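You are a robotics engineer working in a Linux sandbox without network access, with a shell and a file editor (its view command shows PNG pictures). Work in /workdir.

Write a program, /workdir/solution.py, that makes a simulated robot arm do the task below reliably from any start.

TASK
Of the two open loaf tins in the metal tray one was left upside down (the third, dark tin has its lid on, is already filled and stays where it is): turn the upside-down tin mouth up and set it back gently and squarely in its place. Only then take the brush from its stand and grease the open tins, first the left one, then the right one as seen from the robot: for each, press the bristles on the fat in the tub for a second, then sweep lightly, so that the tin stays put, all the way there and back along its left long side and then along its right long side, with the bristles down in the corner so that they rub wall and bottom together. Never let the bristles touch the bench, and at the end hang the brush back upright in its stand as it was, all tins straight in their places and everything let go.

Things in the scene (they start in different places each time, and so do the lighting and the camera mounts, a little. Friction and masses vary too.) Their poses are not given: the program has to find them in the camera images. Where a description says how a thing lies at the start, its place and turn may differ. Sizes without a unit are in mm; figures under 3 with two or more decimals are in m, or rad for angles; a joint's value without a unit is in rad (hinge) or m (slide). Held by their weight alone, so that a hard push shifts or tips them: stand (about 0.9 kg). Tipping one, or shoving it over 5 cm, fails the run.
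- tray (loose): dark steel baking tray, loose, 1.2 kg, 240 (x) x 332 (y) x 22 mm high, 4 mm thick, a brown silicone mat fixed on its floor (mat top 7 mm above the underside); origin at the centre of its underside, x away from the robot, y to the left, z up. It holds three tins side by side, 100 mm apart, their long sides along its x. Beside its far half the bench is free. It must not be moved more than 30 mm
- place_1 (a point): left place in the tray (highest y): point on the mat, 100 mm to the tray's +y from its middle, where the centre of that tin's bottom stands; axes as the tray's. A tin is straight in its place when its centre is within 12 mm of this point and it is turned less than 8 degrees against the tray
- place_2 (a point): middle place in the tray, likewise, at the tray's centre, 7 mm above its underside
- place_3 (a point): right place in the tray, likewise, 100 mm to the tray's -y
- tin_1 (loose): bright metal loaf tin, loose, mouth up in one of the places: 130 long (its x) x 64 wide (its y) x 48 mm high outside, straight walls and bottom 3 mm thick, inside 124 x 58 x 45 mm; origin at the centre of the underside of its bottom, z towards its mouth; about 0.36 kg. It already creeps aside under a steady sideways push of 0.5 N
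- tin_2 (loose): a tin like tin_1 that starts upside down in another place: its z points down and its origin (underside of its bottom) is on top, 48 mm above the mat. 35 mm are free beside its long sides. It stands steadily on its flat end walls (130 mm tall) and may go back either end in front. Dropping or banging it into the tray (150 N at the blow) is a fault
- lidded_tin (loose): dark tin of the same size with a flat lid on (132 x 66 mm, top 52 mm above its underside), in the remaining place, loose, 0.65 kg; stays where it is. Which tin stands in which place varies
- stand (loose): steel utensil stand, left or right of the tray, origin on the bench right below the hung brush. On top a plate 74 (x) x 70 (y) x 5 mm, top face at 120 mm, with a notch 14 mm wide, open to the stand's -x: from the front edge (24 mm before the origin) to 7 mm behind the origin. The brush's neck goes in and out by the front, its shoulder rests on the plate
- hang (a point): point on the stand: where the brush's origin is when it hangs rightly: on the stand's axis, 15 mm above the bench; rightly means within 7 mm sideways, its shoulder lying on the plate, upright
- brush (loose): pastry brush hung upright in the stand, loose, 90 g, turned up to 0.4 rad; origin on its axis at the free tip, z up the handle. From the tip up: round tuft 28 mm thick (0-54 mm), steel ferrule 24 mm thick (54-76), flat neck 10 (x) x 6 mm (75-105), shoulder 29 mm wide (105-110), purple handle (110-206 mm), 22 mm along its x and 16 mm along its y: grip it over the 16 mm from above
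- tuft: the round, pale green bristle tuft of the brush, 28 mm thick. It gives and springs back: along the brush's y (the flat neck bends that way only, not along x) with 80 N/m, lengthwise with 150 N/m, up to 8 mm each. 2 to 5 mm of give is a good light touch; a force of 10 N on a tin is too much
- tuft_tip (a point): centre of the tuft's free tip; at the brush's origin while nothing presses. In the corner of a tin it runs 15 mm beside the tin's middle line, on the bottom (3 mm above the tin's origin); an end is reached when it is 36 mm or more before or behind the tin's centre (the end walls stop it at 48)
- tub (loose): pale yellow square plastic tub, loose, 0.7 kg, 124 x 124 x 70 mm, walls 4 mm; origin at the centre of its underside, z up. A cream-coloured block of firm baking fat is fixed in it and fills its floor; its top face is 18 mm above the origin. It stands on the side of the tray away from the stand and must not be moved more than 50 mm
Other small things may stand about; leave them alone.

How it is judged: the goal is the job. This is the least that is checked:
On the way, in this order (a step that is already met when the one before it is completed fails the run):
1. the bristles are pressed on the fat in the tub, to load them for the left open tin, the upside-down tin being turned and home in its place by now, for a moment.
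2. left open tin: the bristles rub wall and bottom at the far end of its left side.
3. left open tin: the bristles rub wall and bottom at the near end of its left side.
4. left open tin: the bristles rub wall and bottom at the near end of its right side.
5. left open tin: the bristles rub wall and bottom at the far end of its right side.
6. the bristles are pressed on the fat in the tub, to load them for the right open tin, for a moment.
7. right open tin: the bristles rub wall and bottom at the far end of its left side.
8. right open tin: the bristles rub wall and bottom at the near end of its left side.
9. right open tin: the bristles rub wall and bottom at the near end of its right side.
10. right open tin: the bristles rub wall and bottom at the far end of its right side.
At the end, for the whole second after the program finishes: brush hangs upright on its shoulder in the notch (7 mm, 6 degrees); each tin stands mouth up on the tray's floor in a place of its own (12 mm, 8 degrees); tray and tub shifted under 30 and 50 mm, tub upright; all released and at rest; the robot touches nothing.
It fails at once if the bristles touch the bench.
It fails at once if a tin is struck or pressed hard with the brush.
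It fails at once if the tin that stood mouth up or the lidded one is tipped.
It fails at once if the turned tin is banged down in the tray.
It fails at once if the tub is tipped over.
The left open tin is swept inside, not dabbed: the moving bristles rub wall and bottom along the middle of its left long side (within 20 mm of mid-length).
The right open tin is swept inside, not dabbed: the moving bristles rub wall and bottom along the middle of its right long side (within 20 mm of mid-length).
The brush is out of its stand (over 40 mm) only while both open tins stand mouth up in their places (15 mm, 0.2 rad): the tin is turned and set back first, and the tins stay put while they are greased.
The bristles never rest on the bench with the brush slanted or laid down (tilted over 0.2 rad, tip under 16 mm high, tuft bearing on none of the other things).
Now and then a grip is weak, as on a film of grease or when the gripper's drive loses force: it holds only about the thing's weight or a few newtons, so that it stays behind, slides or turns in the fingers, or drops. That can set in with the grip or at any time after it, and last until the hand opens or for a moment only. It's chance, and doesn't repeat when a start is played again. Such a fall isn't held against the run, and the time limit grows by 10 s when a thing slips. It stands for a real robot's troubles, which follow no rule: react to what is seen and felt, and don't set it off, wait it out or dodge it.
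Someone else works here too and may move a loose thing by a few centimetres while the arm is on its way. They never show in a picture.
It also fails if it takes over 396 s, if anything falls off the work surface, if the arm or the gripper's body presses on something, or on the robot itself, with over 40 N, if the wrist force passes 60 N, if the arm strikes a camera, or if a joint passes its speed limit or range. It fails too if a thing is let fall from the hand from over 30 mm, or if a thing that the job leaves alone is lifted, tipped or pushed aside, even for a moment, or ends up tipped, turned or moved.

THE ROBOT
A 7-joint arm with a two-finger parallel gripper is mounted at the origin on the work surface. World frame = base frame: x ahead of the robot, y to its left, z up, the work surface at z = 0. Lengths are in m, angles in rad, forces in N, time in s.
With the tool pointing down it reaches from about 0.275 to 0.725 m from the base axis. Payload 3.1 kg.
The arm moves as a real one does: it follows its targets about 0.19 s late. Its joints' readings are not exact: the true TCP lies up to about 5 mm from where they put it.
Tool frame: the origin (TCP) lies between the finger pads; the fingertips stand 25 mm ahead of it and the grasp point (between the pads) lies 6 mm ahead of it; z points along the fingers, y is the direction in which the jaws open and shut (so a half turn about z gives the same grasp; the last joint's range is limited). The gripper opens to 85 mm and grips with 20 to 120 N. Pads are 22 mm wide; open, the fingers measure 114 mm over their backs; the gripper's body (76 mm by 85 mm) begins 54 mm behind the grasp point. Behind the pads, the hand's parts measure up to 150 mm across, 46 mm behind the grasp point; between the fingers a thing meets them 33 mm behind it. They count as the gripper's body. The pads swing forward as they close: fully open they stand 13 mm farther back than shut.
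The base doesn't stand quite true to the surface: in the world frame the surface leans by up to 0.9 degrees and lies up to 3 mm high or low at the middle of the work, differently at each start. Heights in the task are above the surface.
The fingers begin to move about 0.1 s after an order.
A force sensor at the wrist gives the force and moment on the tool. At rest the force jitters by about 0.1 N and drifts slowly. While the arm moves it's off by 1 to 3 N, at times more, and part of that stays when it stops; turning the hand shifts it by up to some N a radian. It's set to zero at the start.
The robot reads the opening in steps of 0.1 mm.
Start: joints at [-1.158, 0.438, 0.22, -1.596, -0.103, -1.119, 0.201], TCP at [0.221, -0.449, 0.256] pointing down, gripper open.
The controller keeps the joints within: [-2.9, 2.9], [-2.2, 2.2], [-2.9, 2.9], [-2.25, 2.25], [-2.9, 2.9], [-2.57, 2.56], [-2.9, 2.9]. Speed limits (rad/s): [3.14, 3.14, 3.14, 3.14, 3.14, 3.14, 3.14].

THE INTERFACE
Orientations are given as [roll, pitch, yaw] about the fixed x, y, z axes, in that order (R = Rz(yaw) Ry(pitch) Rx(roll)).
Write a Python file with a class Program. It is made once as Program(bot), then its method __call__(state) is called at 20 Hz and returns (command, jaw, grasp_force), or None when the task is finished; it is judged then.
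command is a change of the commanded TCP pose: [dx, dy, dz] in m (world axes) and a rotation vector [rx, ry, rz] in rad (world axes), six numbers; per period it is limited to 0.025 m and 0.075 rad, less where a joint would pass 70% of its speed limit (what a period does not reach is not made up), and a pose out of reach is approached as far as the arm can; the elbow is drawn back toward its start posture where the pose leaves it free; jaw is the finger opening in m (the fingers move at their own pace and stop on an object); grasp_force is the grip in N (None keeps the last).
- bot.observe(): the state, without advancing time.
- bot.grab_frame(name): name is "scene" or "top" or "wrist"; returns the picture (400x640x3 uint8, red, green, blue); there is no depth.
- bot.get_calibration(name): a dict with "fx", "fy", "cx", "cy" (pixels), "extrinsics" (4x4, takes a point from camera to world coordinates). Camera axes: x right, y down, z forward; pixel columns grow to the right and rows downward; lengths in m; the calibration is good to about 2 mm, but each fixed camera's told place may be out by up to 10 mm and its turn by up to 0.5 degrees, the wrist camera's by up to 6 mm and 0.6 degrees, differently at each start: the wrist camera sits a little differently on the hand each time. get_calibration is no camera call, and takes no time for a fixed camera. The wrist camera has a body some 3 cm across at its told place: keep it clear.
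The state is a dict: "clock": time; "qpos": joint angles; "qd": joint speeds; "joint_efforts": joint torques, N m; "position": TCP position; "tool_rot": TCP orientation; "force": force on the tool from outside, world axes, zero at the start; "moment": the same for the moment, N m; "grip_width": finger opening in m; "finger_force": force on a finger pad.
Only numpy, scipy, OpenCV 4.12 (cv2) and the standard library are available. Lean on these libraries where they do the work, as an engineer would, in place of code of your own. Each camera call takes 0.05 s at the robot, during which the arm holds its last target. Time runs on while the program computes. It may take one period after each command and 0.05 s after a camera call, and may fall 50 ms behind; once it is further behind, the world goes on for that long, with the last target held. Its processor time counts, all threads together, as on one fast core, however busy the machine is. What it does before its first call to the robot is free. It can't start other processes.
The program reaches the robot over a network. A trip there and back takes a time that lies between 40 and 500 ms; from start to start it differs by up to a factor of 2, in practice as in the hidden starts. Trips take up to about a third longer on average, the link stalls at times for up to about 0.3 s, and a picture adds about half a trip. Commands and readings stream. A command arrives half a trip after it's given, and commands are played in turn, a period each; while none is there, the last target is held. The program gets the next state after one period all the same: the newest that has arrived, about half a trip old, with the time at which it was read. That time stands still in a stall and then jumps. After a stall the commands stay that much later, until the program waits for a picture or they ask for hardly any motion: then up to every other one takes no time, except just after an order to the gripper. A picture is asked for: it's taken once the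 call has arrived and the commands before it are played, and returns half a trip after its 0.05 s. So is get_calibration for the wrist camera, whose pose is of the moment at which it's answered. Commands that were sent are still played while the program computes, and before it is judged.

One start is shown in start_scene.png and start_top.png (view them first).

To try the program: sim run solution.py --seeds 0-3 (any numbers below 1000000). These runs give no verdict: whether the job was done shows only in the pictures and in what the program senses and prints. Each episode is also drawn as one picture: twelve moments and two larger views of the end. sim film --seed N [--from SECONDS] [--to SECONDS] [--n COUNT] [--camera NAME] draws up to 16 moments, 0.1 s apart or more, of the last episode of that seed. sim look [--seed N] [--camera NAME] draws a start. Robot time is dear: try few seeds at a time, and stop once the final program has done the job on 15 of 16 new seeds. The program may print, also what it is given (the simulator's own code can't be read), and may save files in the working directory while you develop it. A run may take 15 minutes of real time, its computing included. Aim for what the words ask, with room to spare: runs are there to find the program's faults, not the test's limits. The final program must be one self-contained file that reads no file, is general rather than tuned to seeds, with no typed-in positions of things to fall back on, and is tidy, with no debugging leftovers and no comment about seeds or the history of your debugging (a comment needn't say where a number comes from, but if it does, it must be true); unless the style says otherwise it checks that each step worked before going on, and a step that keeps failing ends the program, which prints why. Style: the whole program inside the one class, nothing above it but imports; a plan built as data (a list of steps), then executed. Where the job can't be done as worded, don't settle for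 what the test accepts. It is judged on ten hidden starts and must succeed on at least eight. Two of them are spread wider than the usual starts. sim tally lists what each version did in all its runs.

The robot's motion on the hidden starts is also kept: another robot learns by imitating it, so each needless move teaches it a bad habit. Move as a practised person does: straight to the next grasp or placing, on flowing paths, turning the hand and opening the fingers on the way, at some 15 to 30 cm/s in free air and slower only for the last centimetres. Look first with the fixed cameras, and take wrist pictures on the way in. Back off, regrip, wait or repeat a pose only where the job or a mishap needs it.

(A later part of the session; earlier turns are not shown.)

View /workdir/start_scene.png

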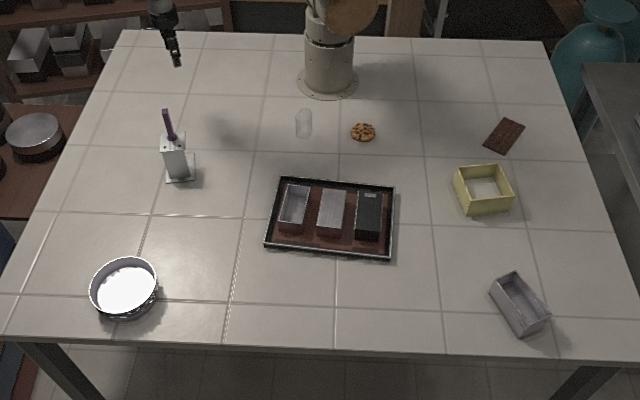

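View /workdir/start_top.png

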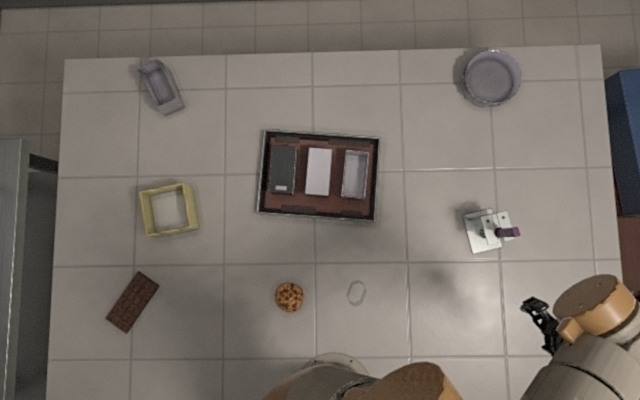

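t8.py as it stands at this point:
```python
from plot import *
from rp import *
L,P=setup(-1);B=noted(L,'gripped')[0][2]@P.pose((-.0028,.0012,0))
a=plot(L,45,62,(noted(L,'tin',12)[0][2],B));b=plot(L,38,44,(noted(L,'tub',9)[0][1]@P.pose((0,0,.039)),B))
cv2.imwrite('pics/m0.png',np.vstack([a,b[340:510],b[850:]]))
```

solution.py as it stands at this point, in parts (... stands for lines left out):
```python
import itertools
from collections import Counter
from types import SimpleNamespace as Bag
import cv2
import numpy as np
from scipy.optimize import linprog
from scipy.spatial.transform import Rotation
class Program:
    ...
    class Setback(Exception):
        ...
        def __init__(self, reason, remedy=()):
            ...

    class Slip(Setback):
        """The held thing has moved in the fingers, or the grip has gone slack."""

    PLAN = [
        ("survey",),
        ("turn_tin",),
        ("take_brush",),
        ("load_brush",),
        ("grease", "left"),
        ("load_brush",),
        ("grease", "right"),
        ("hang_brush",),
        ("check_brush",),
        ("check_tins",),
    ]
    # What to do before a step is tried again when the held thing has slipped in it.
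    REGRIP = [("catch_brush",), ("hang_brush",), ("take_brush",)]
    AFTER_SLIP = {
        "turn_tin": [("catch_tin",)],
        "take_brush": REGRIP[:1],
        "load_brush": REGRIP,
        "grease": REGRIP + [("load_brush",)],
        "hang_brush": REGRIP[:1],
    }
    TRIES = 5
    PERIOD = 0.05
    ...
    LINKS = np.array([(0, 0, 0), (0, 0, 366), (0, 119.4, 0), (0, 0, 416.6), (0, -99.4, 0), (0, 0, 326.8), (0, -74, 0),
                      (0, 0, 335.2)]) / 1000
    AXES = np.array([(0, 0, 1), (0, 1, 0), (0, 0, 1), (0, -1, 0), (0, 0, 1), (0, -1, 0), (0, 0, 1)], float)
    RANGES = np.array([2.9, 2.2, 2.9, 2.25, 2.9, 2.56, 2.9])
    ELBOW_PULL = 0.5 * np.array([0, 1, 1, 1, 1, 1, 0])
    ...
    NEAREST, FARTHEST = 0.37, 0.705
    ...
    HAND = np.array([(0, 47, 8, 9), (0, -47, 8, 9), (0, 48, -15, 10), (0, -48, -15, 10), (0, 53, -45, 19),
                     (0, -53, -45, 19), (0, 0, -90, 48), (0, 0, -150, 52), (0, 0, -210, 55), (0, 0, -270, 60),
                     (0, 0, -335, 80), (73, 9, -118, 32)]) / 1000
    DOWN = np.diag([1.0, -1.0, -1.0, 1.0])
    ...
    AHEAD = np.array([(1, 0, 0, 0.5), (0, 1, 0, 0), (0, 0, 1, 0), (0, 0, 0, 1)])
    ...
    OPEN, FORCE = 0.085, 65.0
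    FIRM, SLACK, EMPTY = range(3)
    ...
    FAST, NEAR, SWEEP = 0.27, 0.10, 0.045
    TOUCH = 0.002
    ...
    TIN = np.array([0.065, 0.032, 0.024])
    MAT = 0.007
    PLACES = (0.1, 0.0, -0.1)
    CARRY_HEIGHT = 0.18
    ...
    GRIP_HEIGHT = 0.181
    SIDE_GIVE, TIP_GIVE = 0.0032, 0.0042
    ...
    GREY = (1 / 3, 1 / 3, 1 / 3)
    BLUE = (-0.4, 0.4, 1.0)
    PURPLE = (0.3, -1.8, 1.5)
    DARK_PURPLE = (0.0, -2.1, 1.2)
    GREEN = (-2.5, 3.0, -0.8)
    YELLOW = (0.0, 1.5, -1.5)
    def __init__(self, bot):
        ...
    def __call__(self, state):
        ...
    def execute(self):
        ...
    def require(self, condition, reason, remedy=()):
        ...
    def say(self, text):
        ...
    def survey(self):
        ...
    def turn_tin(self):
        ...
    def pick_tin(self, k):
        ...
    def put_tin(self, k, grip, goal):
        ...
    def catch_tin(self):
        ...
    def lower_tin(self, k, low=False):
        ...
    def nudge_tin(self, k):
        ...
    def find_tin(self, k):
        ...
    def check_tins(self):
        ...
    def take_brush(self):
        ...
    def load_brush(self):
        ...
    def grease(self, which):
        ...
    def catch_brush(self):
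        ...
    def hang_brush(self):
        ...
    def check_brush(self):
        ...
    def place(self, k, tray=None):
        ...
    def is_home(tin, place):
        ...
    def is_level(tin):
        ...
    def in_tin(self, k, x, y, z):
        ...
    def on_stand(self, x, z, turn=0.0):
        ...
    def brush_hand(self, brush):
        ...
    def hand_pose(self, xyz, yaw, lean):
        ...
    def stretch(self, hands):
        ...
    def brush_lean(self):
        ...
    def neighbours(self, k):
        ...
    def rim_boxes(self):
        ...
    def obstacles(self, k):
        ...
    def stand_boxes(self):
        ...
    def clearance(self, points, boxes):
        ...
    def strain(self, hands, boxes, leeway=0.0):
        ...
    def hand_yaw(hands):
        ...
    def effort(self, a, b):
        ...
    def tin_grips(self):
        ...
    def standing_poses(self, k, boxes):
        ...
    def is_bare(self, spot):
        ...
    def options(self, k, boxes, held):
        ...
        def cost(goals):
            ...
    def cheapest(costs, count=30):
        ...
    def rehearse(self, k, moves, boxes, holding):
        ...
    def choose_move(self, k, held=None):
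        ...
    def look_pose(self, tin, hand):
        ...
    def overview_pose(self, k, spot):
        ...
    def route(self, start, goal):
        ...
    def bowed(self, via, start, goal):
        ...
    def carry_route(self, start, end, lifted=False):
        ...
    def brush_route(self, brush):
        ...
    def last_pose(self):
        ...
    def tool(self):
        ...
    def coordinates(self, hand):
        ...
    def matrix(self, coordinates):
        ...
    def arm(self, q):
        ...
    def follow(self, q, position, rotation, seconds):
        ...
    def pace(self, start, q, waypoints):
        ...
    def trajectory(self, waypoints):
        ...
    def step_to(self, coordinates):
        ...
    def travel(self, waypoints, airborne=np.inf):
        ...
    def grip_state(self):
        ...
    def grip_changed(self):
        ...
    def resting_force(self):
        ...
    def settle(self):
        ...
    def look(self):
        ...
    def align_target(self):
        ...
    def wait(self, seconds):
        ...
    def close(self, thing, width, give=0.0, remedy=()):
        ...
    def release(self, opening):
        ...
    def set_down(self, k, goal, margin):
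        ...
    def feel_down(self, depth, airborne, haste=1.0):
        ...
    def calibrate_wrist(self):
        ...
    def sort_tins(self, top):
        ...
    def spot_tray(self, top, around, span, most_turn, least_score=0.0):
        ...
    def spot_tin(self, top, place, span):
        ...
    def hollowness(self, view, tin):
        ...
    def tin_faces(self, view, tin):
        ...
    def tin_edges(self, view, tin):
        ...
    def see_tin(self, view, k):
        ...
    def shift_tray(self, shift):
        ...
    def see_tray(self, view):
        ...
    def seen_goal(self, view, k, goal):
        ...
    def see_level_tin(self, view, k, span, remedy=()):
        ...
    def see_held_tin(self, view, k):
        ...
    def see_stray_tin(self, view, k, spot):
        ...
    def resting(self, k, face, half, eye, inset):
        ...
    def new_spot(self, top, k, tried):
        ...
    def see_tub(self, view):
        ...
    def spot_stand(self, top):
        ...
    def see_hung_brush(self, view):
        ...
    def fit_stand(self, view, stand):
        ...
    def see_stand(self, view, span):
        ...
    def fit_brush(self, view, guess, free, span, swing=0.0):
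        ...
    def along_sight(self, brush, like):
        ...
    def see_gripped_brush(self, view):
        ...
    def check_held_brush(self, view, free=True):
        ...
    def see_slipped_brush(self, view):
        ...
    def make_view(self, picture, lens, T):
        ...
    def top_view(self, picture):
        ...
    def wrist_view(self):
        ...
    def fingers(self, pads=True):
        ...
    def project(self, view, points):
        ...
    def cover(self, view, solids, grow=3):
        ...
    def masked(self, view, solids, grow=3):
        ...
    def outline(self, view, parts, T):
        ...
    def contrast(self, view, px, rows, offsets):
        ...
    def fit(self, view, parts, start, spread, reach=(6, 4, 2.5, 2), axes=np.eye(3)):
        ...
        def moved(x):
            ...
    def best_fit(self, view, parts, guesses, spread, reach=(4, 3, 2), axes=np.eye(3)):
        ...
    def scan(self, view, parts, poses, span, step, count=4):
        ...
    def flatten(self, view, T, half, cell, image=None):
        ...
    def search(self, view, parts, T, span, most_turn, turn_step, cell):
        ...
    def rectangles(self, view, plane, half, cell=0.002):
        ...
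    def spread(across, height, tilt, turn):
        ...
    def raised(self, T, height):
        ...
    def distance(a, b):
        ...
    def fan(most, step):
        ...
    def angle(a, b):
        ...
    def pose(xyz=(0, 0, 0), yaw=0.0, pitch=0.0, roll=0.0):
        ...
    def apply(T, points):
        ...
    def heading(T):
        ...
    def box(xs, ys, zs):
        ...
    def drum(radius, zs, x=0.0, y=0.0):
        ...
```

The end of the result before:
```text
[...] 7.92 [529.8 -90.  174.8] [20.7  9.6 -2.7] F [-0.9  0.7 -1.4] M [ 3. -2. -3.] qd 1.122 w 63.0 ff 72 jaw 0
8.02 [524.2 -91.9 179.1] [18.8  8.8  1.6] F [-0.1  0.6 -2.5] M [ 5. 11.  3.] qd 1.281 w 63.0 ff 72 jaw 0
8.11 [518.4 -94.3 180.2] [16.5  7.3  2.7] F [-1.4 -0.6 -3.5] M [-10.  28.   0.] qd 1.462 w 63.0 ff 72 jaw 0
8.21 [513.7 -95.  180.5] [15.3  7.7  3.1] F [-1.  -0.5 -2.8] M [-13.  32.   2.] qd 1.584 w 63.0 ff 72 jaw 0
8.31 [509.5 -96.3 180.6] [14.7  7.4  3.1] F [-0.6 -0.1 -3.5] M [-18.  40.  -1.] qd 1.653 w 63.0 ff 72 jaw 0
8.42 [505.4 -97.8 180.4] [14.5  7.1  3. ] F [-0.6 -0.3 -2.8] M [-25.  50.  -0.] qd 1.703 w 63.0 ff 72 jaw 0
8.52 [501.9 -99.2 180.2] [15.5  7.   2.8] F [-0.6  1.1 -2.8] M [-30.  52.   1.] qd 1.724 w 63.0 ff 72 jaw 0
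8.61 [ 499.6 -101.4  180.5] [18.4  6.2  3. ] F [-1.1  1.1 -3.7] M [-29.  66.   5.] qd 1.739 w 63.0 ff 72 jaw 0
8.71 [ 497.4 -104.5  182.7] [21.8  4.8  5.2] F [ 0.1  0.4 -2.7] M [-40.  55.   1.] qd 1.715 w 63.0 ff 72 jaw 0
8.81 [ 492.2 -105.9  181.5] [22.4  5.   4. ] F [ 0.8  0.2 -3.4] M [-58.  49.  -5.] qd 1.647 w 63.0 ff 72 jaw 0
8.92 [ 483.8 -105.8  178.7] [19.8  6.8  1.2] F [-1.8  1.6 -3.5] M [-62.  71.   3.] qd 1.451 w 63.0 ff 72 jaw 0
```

```bash
cd /workdir && cat > ends.py <<'E'
import sys,cv2,glob,numpy as np
rows=[]
for f in sys.argv[1:]:
    im=cv2.imread(f); h=im.shape[0]
    e=im[675:].copy(); cv2.putText(e,f[-7:-4],(500,40),0,1,(0,255,255),2); rows.append(cv2.resize(e,None,fx=.75,fy=.75,interpolation=cv2.INTER_AREA))
while len(rows)%2: rows.append(rows[0]*0)
cv2.imwrite('pics/m0.png',np.vstack([np.hstack(rows[i:i+2]) for i in range(0,len(rows),2)]))
E
python3 ends.py pics/film_79_10[0-3].png; md5sum solution.py; sim run solution.py --seeds 104-107 | sed 's/(forces smoothed.*limit)//'
```

View /workdir/pics/m0.png

```text
ca996908896e866dd230f0246797eea2  solution.py
seed 104: ran (92.09 s, 3.79 s of it while the program computed)
  peaks : {'wrist_N': 23.47, 'joint_speed': 0.49}
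  printed:
     29.8 s  tin 2 is 1.2 mm and 0.5 degrees off its place
     29.8 s  tin 3 is 3.2 mm and 0.2 degrees off its place
     42.2 s  the bristles press on the fat with 0.8 N
     47.5 s  left tin: the tuft gives 2.6 mm at the wall and 3.8 mm at the bottom, with 0.6 N
     54.2 s  left tin: the tuft gives 2.5 mm at the wall and 2.8 mm at the bottom, with 0.6 N
     65.0 s  the bristles press on the fat with 0.7 N
     70.6 s  right tin: the tuft gives 2.9 mm at the wall and 4.6 mm at the bottom, with 1.1 N
     77.3 s  right tin: the tuft gives 2.7 mm at the wall and 3.8 mm at the bottom, with 0.7 N
     89.8 s  the brush hangs 0.6 mm off its place
     89.8 s  tin 2 is 1.1 mm and 0.5 degrees off its place
     89.8 s  tin 3 is 2.6 mm and 0.2 degrees off its place
     89.8 s  done
seed 105: ran (95.01 s, 3.8 s of it while the program computed)
  peaks : {'wrist_N': 14.87, 'joint_speed': 0.49}
  printed:
     30.5 s  tin 1 is 3.1 mm and 0.1 degrees off its place
     30.5 s  tin 3 is 3.3 mm and 0.4 degrees off its place
     43.7 s  the bristles press on the fat with 1.0 N
     49.5 s  left tin: the tuft gives 2.2 mm at the wall and 3.4 mm at the bottom, with 0.5 N
     56.2 s  left tin: the tuft gives 2.1 mm at the wall and 3.2 mm at the bottom, with 0.4 N
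     67.5 s  the bristles press on the fat with 1.0 N
     72.6 s  right tin: the tuft gives 3.0 mm at the wall and 3.8 mm at the bottom, with 0.5 N
     79.3 s  right tin: the tuft gives 2.6 mm at the wall and 4.1 mm at the bottom, with 0.6 N
     92.8 s  the brush hangs 2.2 mm off its place
     92.8 s  tin 1 is 2.9 mm and 0.2 degrees off its place
     92.8 s  tin 3 is 4.4 mm and 0.0 degrees off its place
     92.8 s  done
seed 106: ran (99.26 s, 4.2 s of it while the program computed)
  peaks : {'wrist_N': 17.96, 'joint_speed': 0.54}
  printed:
     33.7 s  tin 2 is 3.3 mm and 0.3 degrees off its place
     33.7 s  tin 3 is 1.3 mm and 0.3 degrees off its place
     47.6 s  the bristles press on the fat with 0.7 N
     53.1 s  left tin: the tuft gives 2.0 mm at the wall and 3.7 mm at the bottom, with 0.4 N
     59.9 s  left tin: the tuft gives 2.1 mm at the wall and 4.2 mm at the bottom, with 0.5 N
     71.3 s  the bristles press on the fat with 1.2 N
     76.5 s  right tin: the tuft gives 2.6 mm at the wall and 3.0 mm at the bottom, with 0.6 N
     83.3 s  right tin: the tuft gives 2.0 mm at the wall and 4.5 mm at the bottom, with 0.7 N
     96.9 s  the brush hangs 2.1 mm off its place
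     96.9 s  tin 2 is 3.2 mm and 0.4 degrees off its place
     96.9 s  tin 3 is 1.3 mm and 0.3 degrees off its place
     96.9 s  done
seed 107: ran (99.98 s, 3.73 s of it while the program computed)
  peaks : {'wrist_N': 16.78, 'joint_speed': 0.49}
  printed:
     32.2 s  tin 1 is 1.8 mm and 1.1 degrees off its place
     32.2 s  tin 2 is 1.6 mm and 0.8 degrees off its place
     46.3 s  the bristles press on the fat with 0.2 N
     52.5 s  left tin: the tuft gives 4.2 mm at the wall and 4.5 mm at the bottom, with 0.6 N
     59.5 s  left tin: the tuft gives 2.6 mm at the wall and 4.3 mm at the bottom, with 1.0 N
     71.1 s  the bristles press on the fat with 0.4 N
     77.0 s  right tin: the tuft gives 4.6 mm at the wall and 4.1 mm at the bottom, with 0.5 N
     83.8 s  right tin: the tuft gives 2.4 mm at the wall and 4.3 mm at the bottom, with 0.7 N
     97.6 s  the brush hangs 1.2 mm off its place
     97.6 s  tin 1 is 1.8 mm and 1.1 degrees off its place
     97.6 s  tin 2 is 1.5 mm and 0.9 degrees off its place
     97.6 s  done
seed 104 drawn, picture: /workdir/pics/film_85_104.png
seed 105 drawn, picture: /workdir/pics/film_85_105.png
seed 106 drawn, picture: /workdir/pics/film_85_106.png
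seed 107 drawn, picture: /workdir/pics/film_85_107.png
4 run
```

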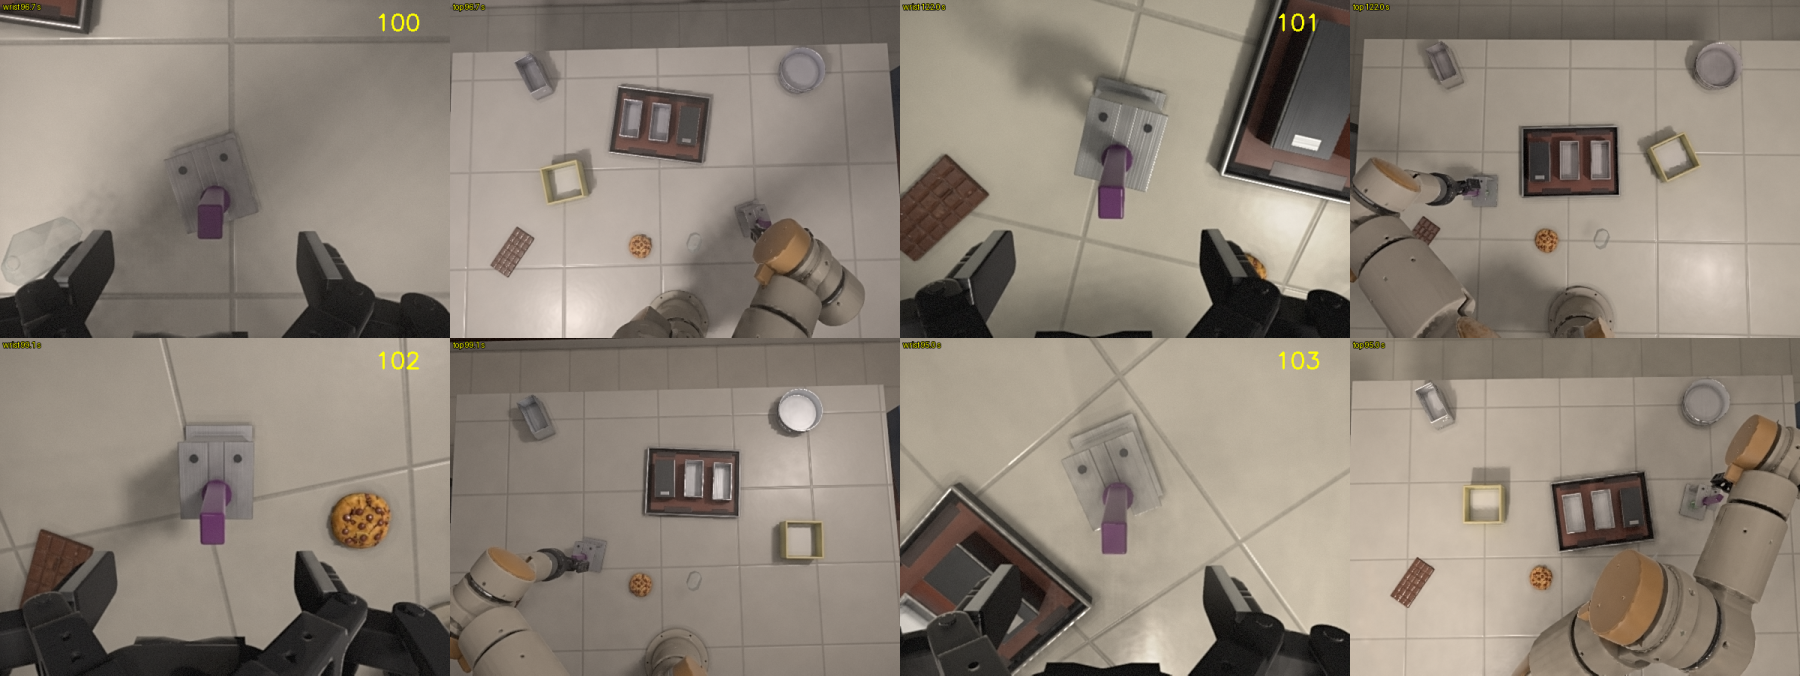

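```bash
cd /workdir && sim film --seed 107 --from 43.2 --to 47 --n 8 --camera wrist
```

```text
picture: /workdir/pics/part_6_107.png
```

View /workdir/pics/part_6_107.png

```bash
cd /workdir && cat > devfat.py <<'E'

Logged=Program
class Program(Logged):
    PLAN=[("survey",),("skip",),("take_brush",),("load_brush",),("probe",),("grease","left"),("load_brush",),("probe",),("tell",)]
    def skip(s):
        s.tins={k:T for k,T in s.tins.items() if T[2,2]>0}; s.confirmed=set(s.tins)
    def probe(s):
        s.exit=[]; base=s.last_pose(); out=[]
        for dz in (0.003,0.0015,0,-0.0015,0,0.0015,0.003,0.0045,0.006,0.008,0.010):
            yield from s.travel([(s.raised(base,dz),0.02)]); yield from s.wait(0.7)
            f=[]
            for _ in range(8):
                yield np.zeros(6); f.append(s.state['force'][2])
            tip=(np.linalg.inv(s.tub)@s.tool()@s.brush)[2,3]-0.018
            out.append('%.1f:%.2f'%(1000*tip,np.mean(f)))
        print(' '.join(out)); print('tub',s.tub[:3,3].round(4),'stand',s.stand[:3,3].round(4))
        s.exit=[(s.raised(base,0.09),0.2)]
    def tell(s):
        print({k:(T[:3,3]-(0,0,.031)).round(4) for k,T in s.tins.items()})
E
cat solution.py devtail.py devfat.py > dev.py; sim run dev.py --seeds 107 | sed 's/(forces smoothed.*limit)//'
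```

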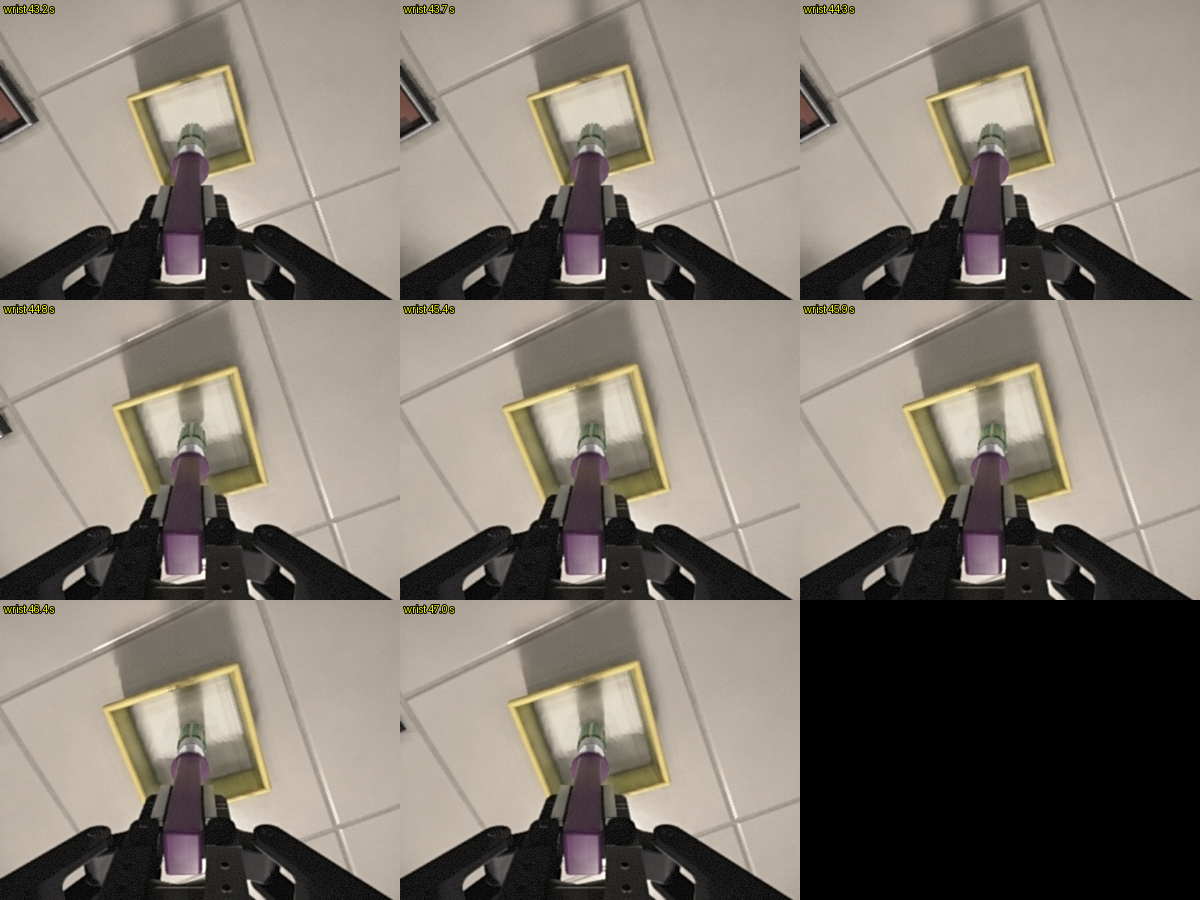

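```text
seed 107: ran (89.39 s, 2.2 s of it while the program computed)
  peaks : {'wrist_N': 8.14, 'joint_speed': 0.24}
  printed:
    log fa3b
      9.8 s  setback in take_brush: the grip gives way
     26.7 s  the bristles press on the fat with 0.4 N
    -1.9:-1.34 -3.7:-0.46 -4.6:-0.33 -6.5:-0.19 -6.3:-0.10 -3.4:-0.79 -2.0:-1.12 -0.4:-1.26 1.1:-1.00 3.0:-1.03 5.0:-1.12
    tub [ 0.4281 -0.4638  0.0032] stand [ 0.4396  0.3868 -0.0041]
     51.0 s  left tin: the tuft gives 4.4 mm at the wall and 4.6 mm at the bottom, with 1.0 N
     57.9 s  left tin: the tuft gives 2.8 mm at the wall and 4.1 mm at the bottom, with 0.7 N
     69.6 s  the bristles press on the fat with 0.6 N
    -1.6:-0.60 -3.1:-0.60 -4.3:-0.04 -6.2:0.03 -5.9:0.15 -3.2:-0.47 -1.7:-0.61 -0.2:-1.11 1.3:-0.79 3.3:-1.03 5.3:-0.92
    tub [ 0.4279 -0.464   0.0007] stand [ 0.4396  0.3868 -0.0041]
    {0: array([ 0.6185,  0.0178, -0.0017])}
     87.8 s  done
seed 107 drawn, picture: /workdir/pics/film_86_107.png
1 run
```

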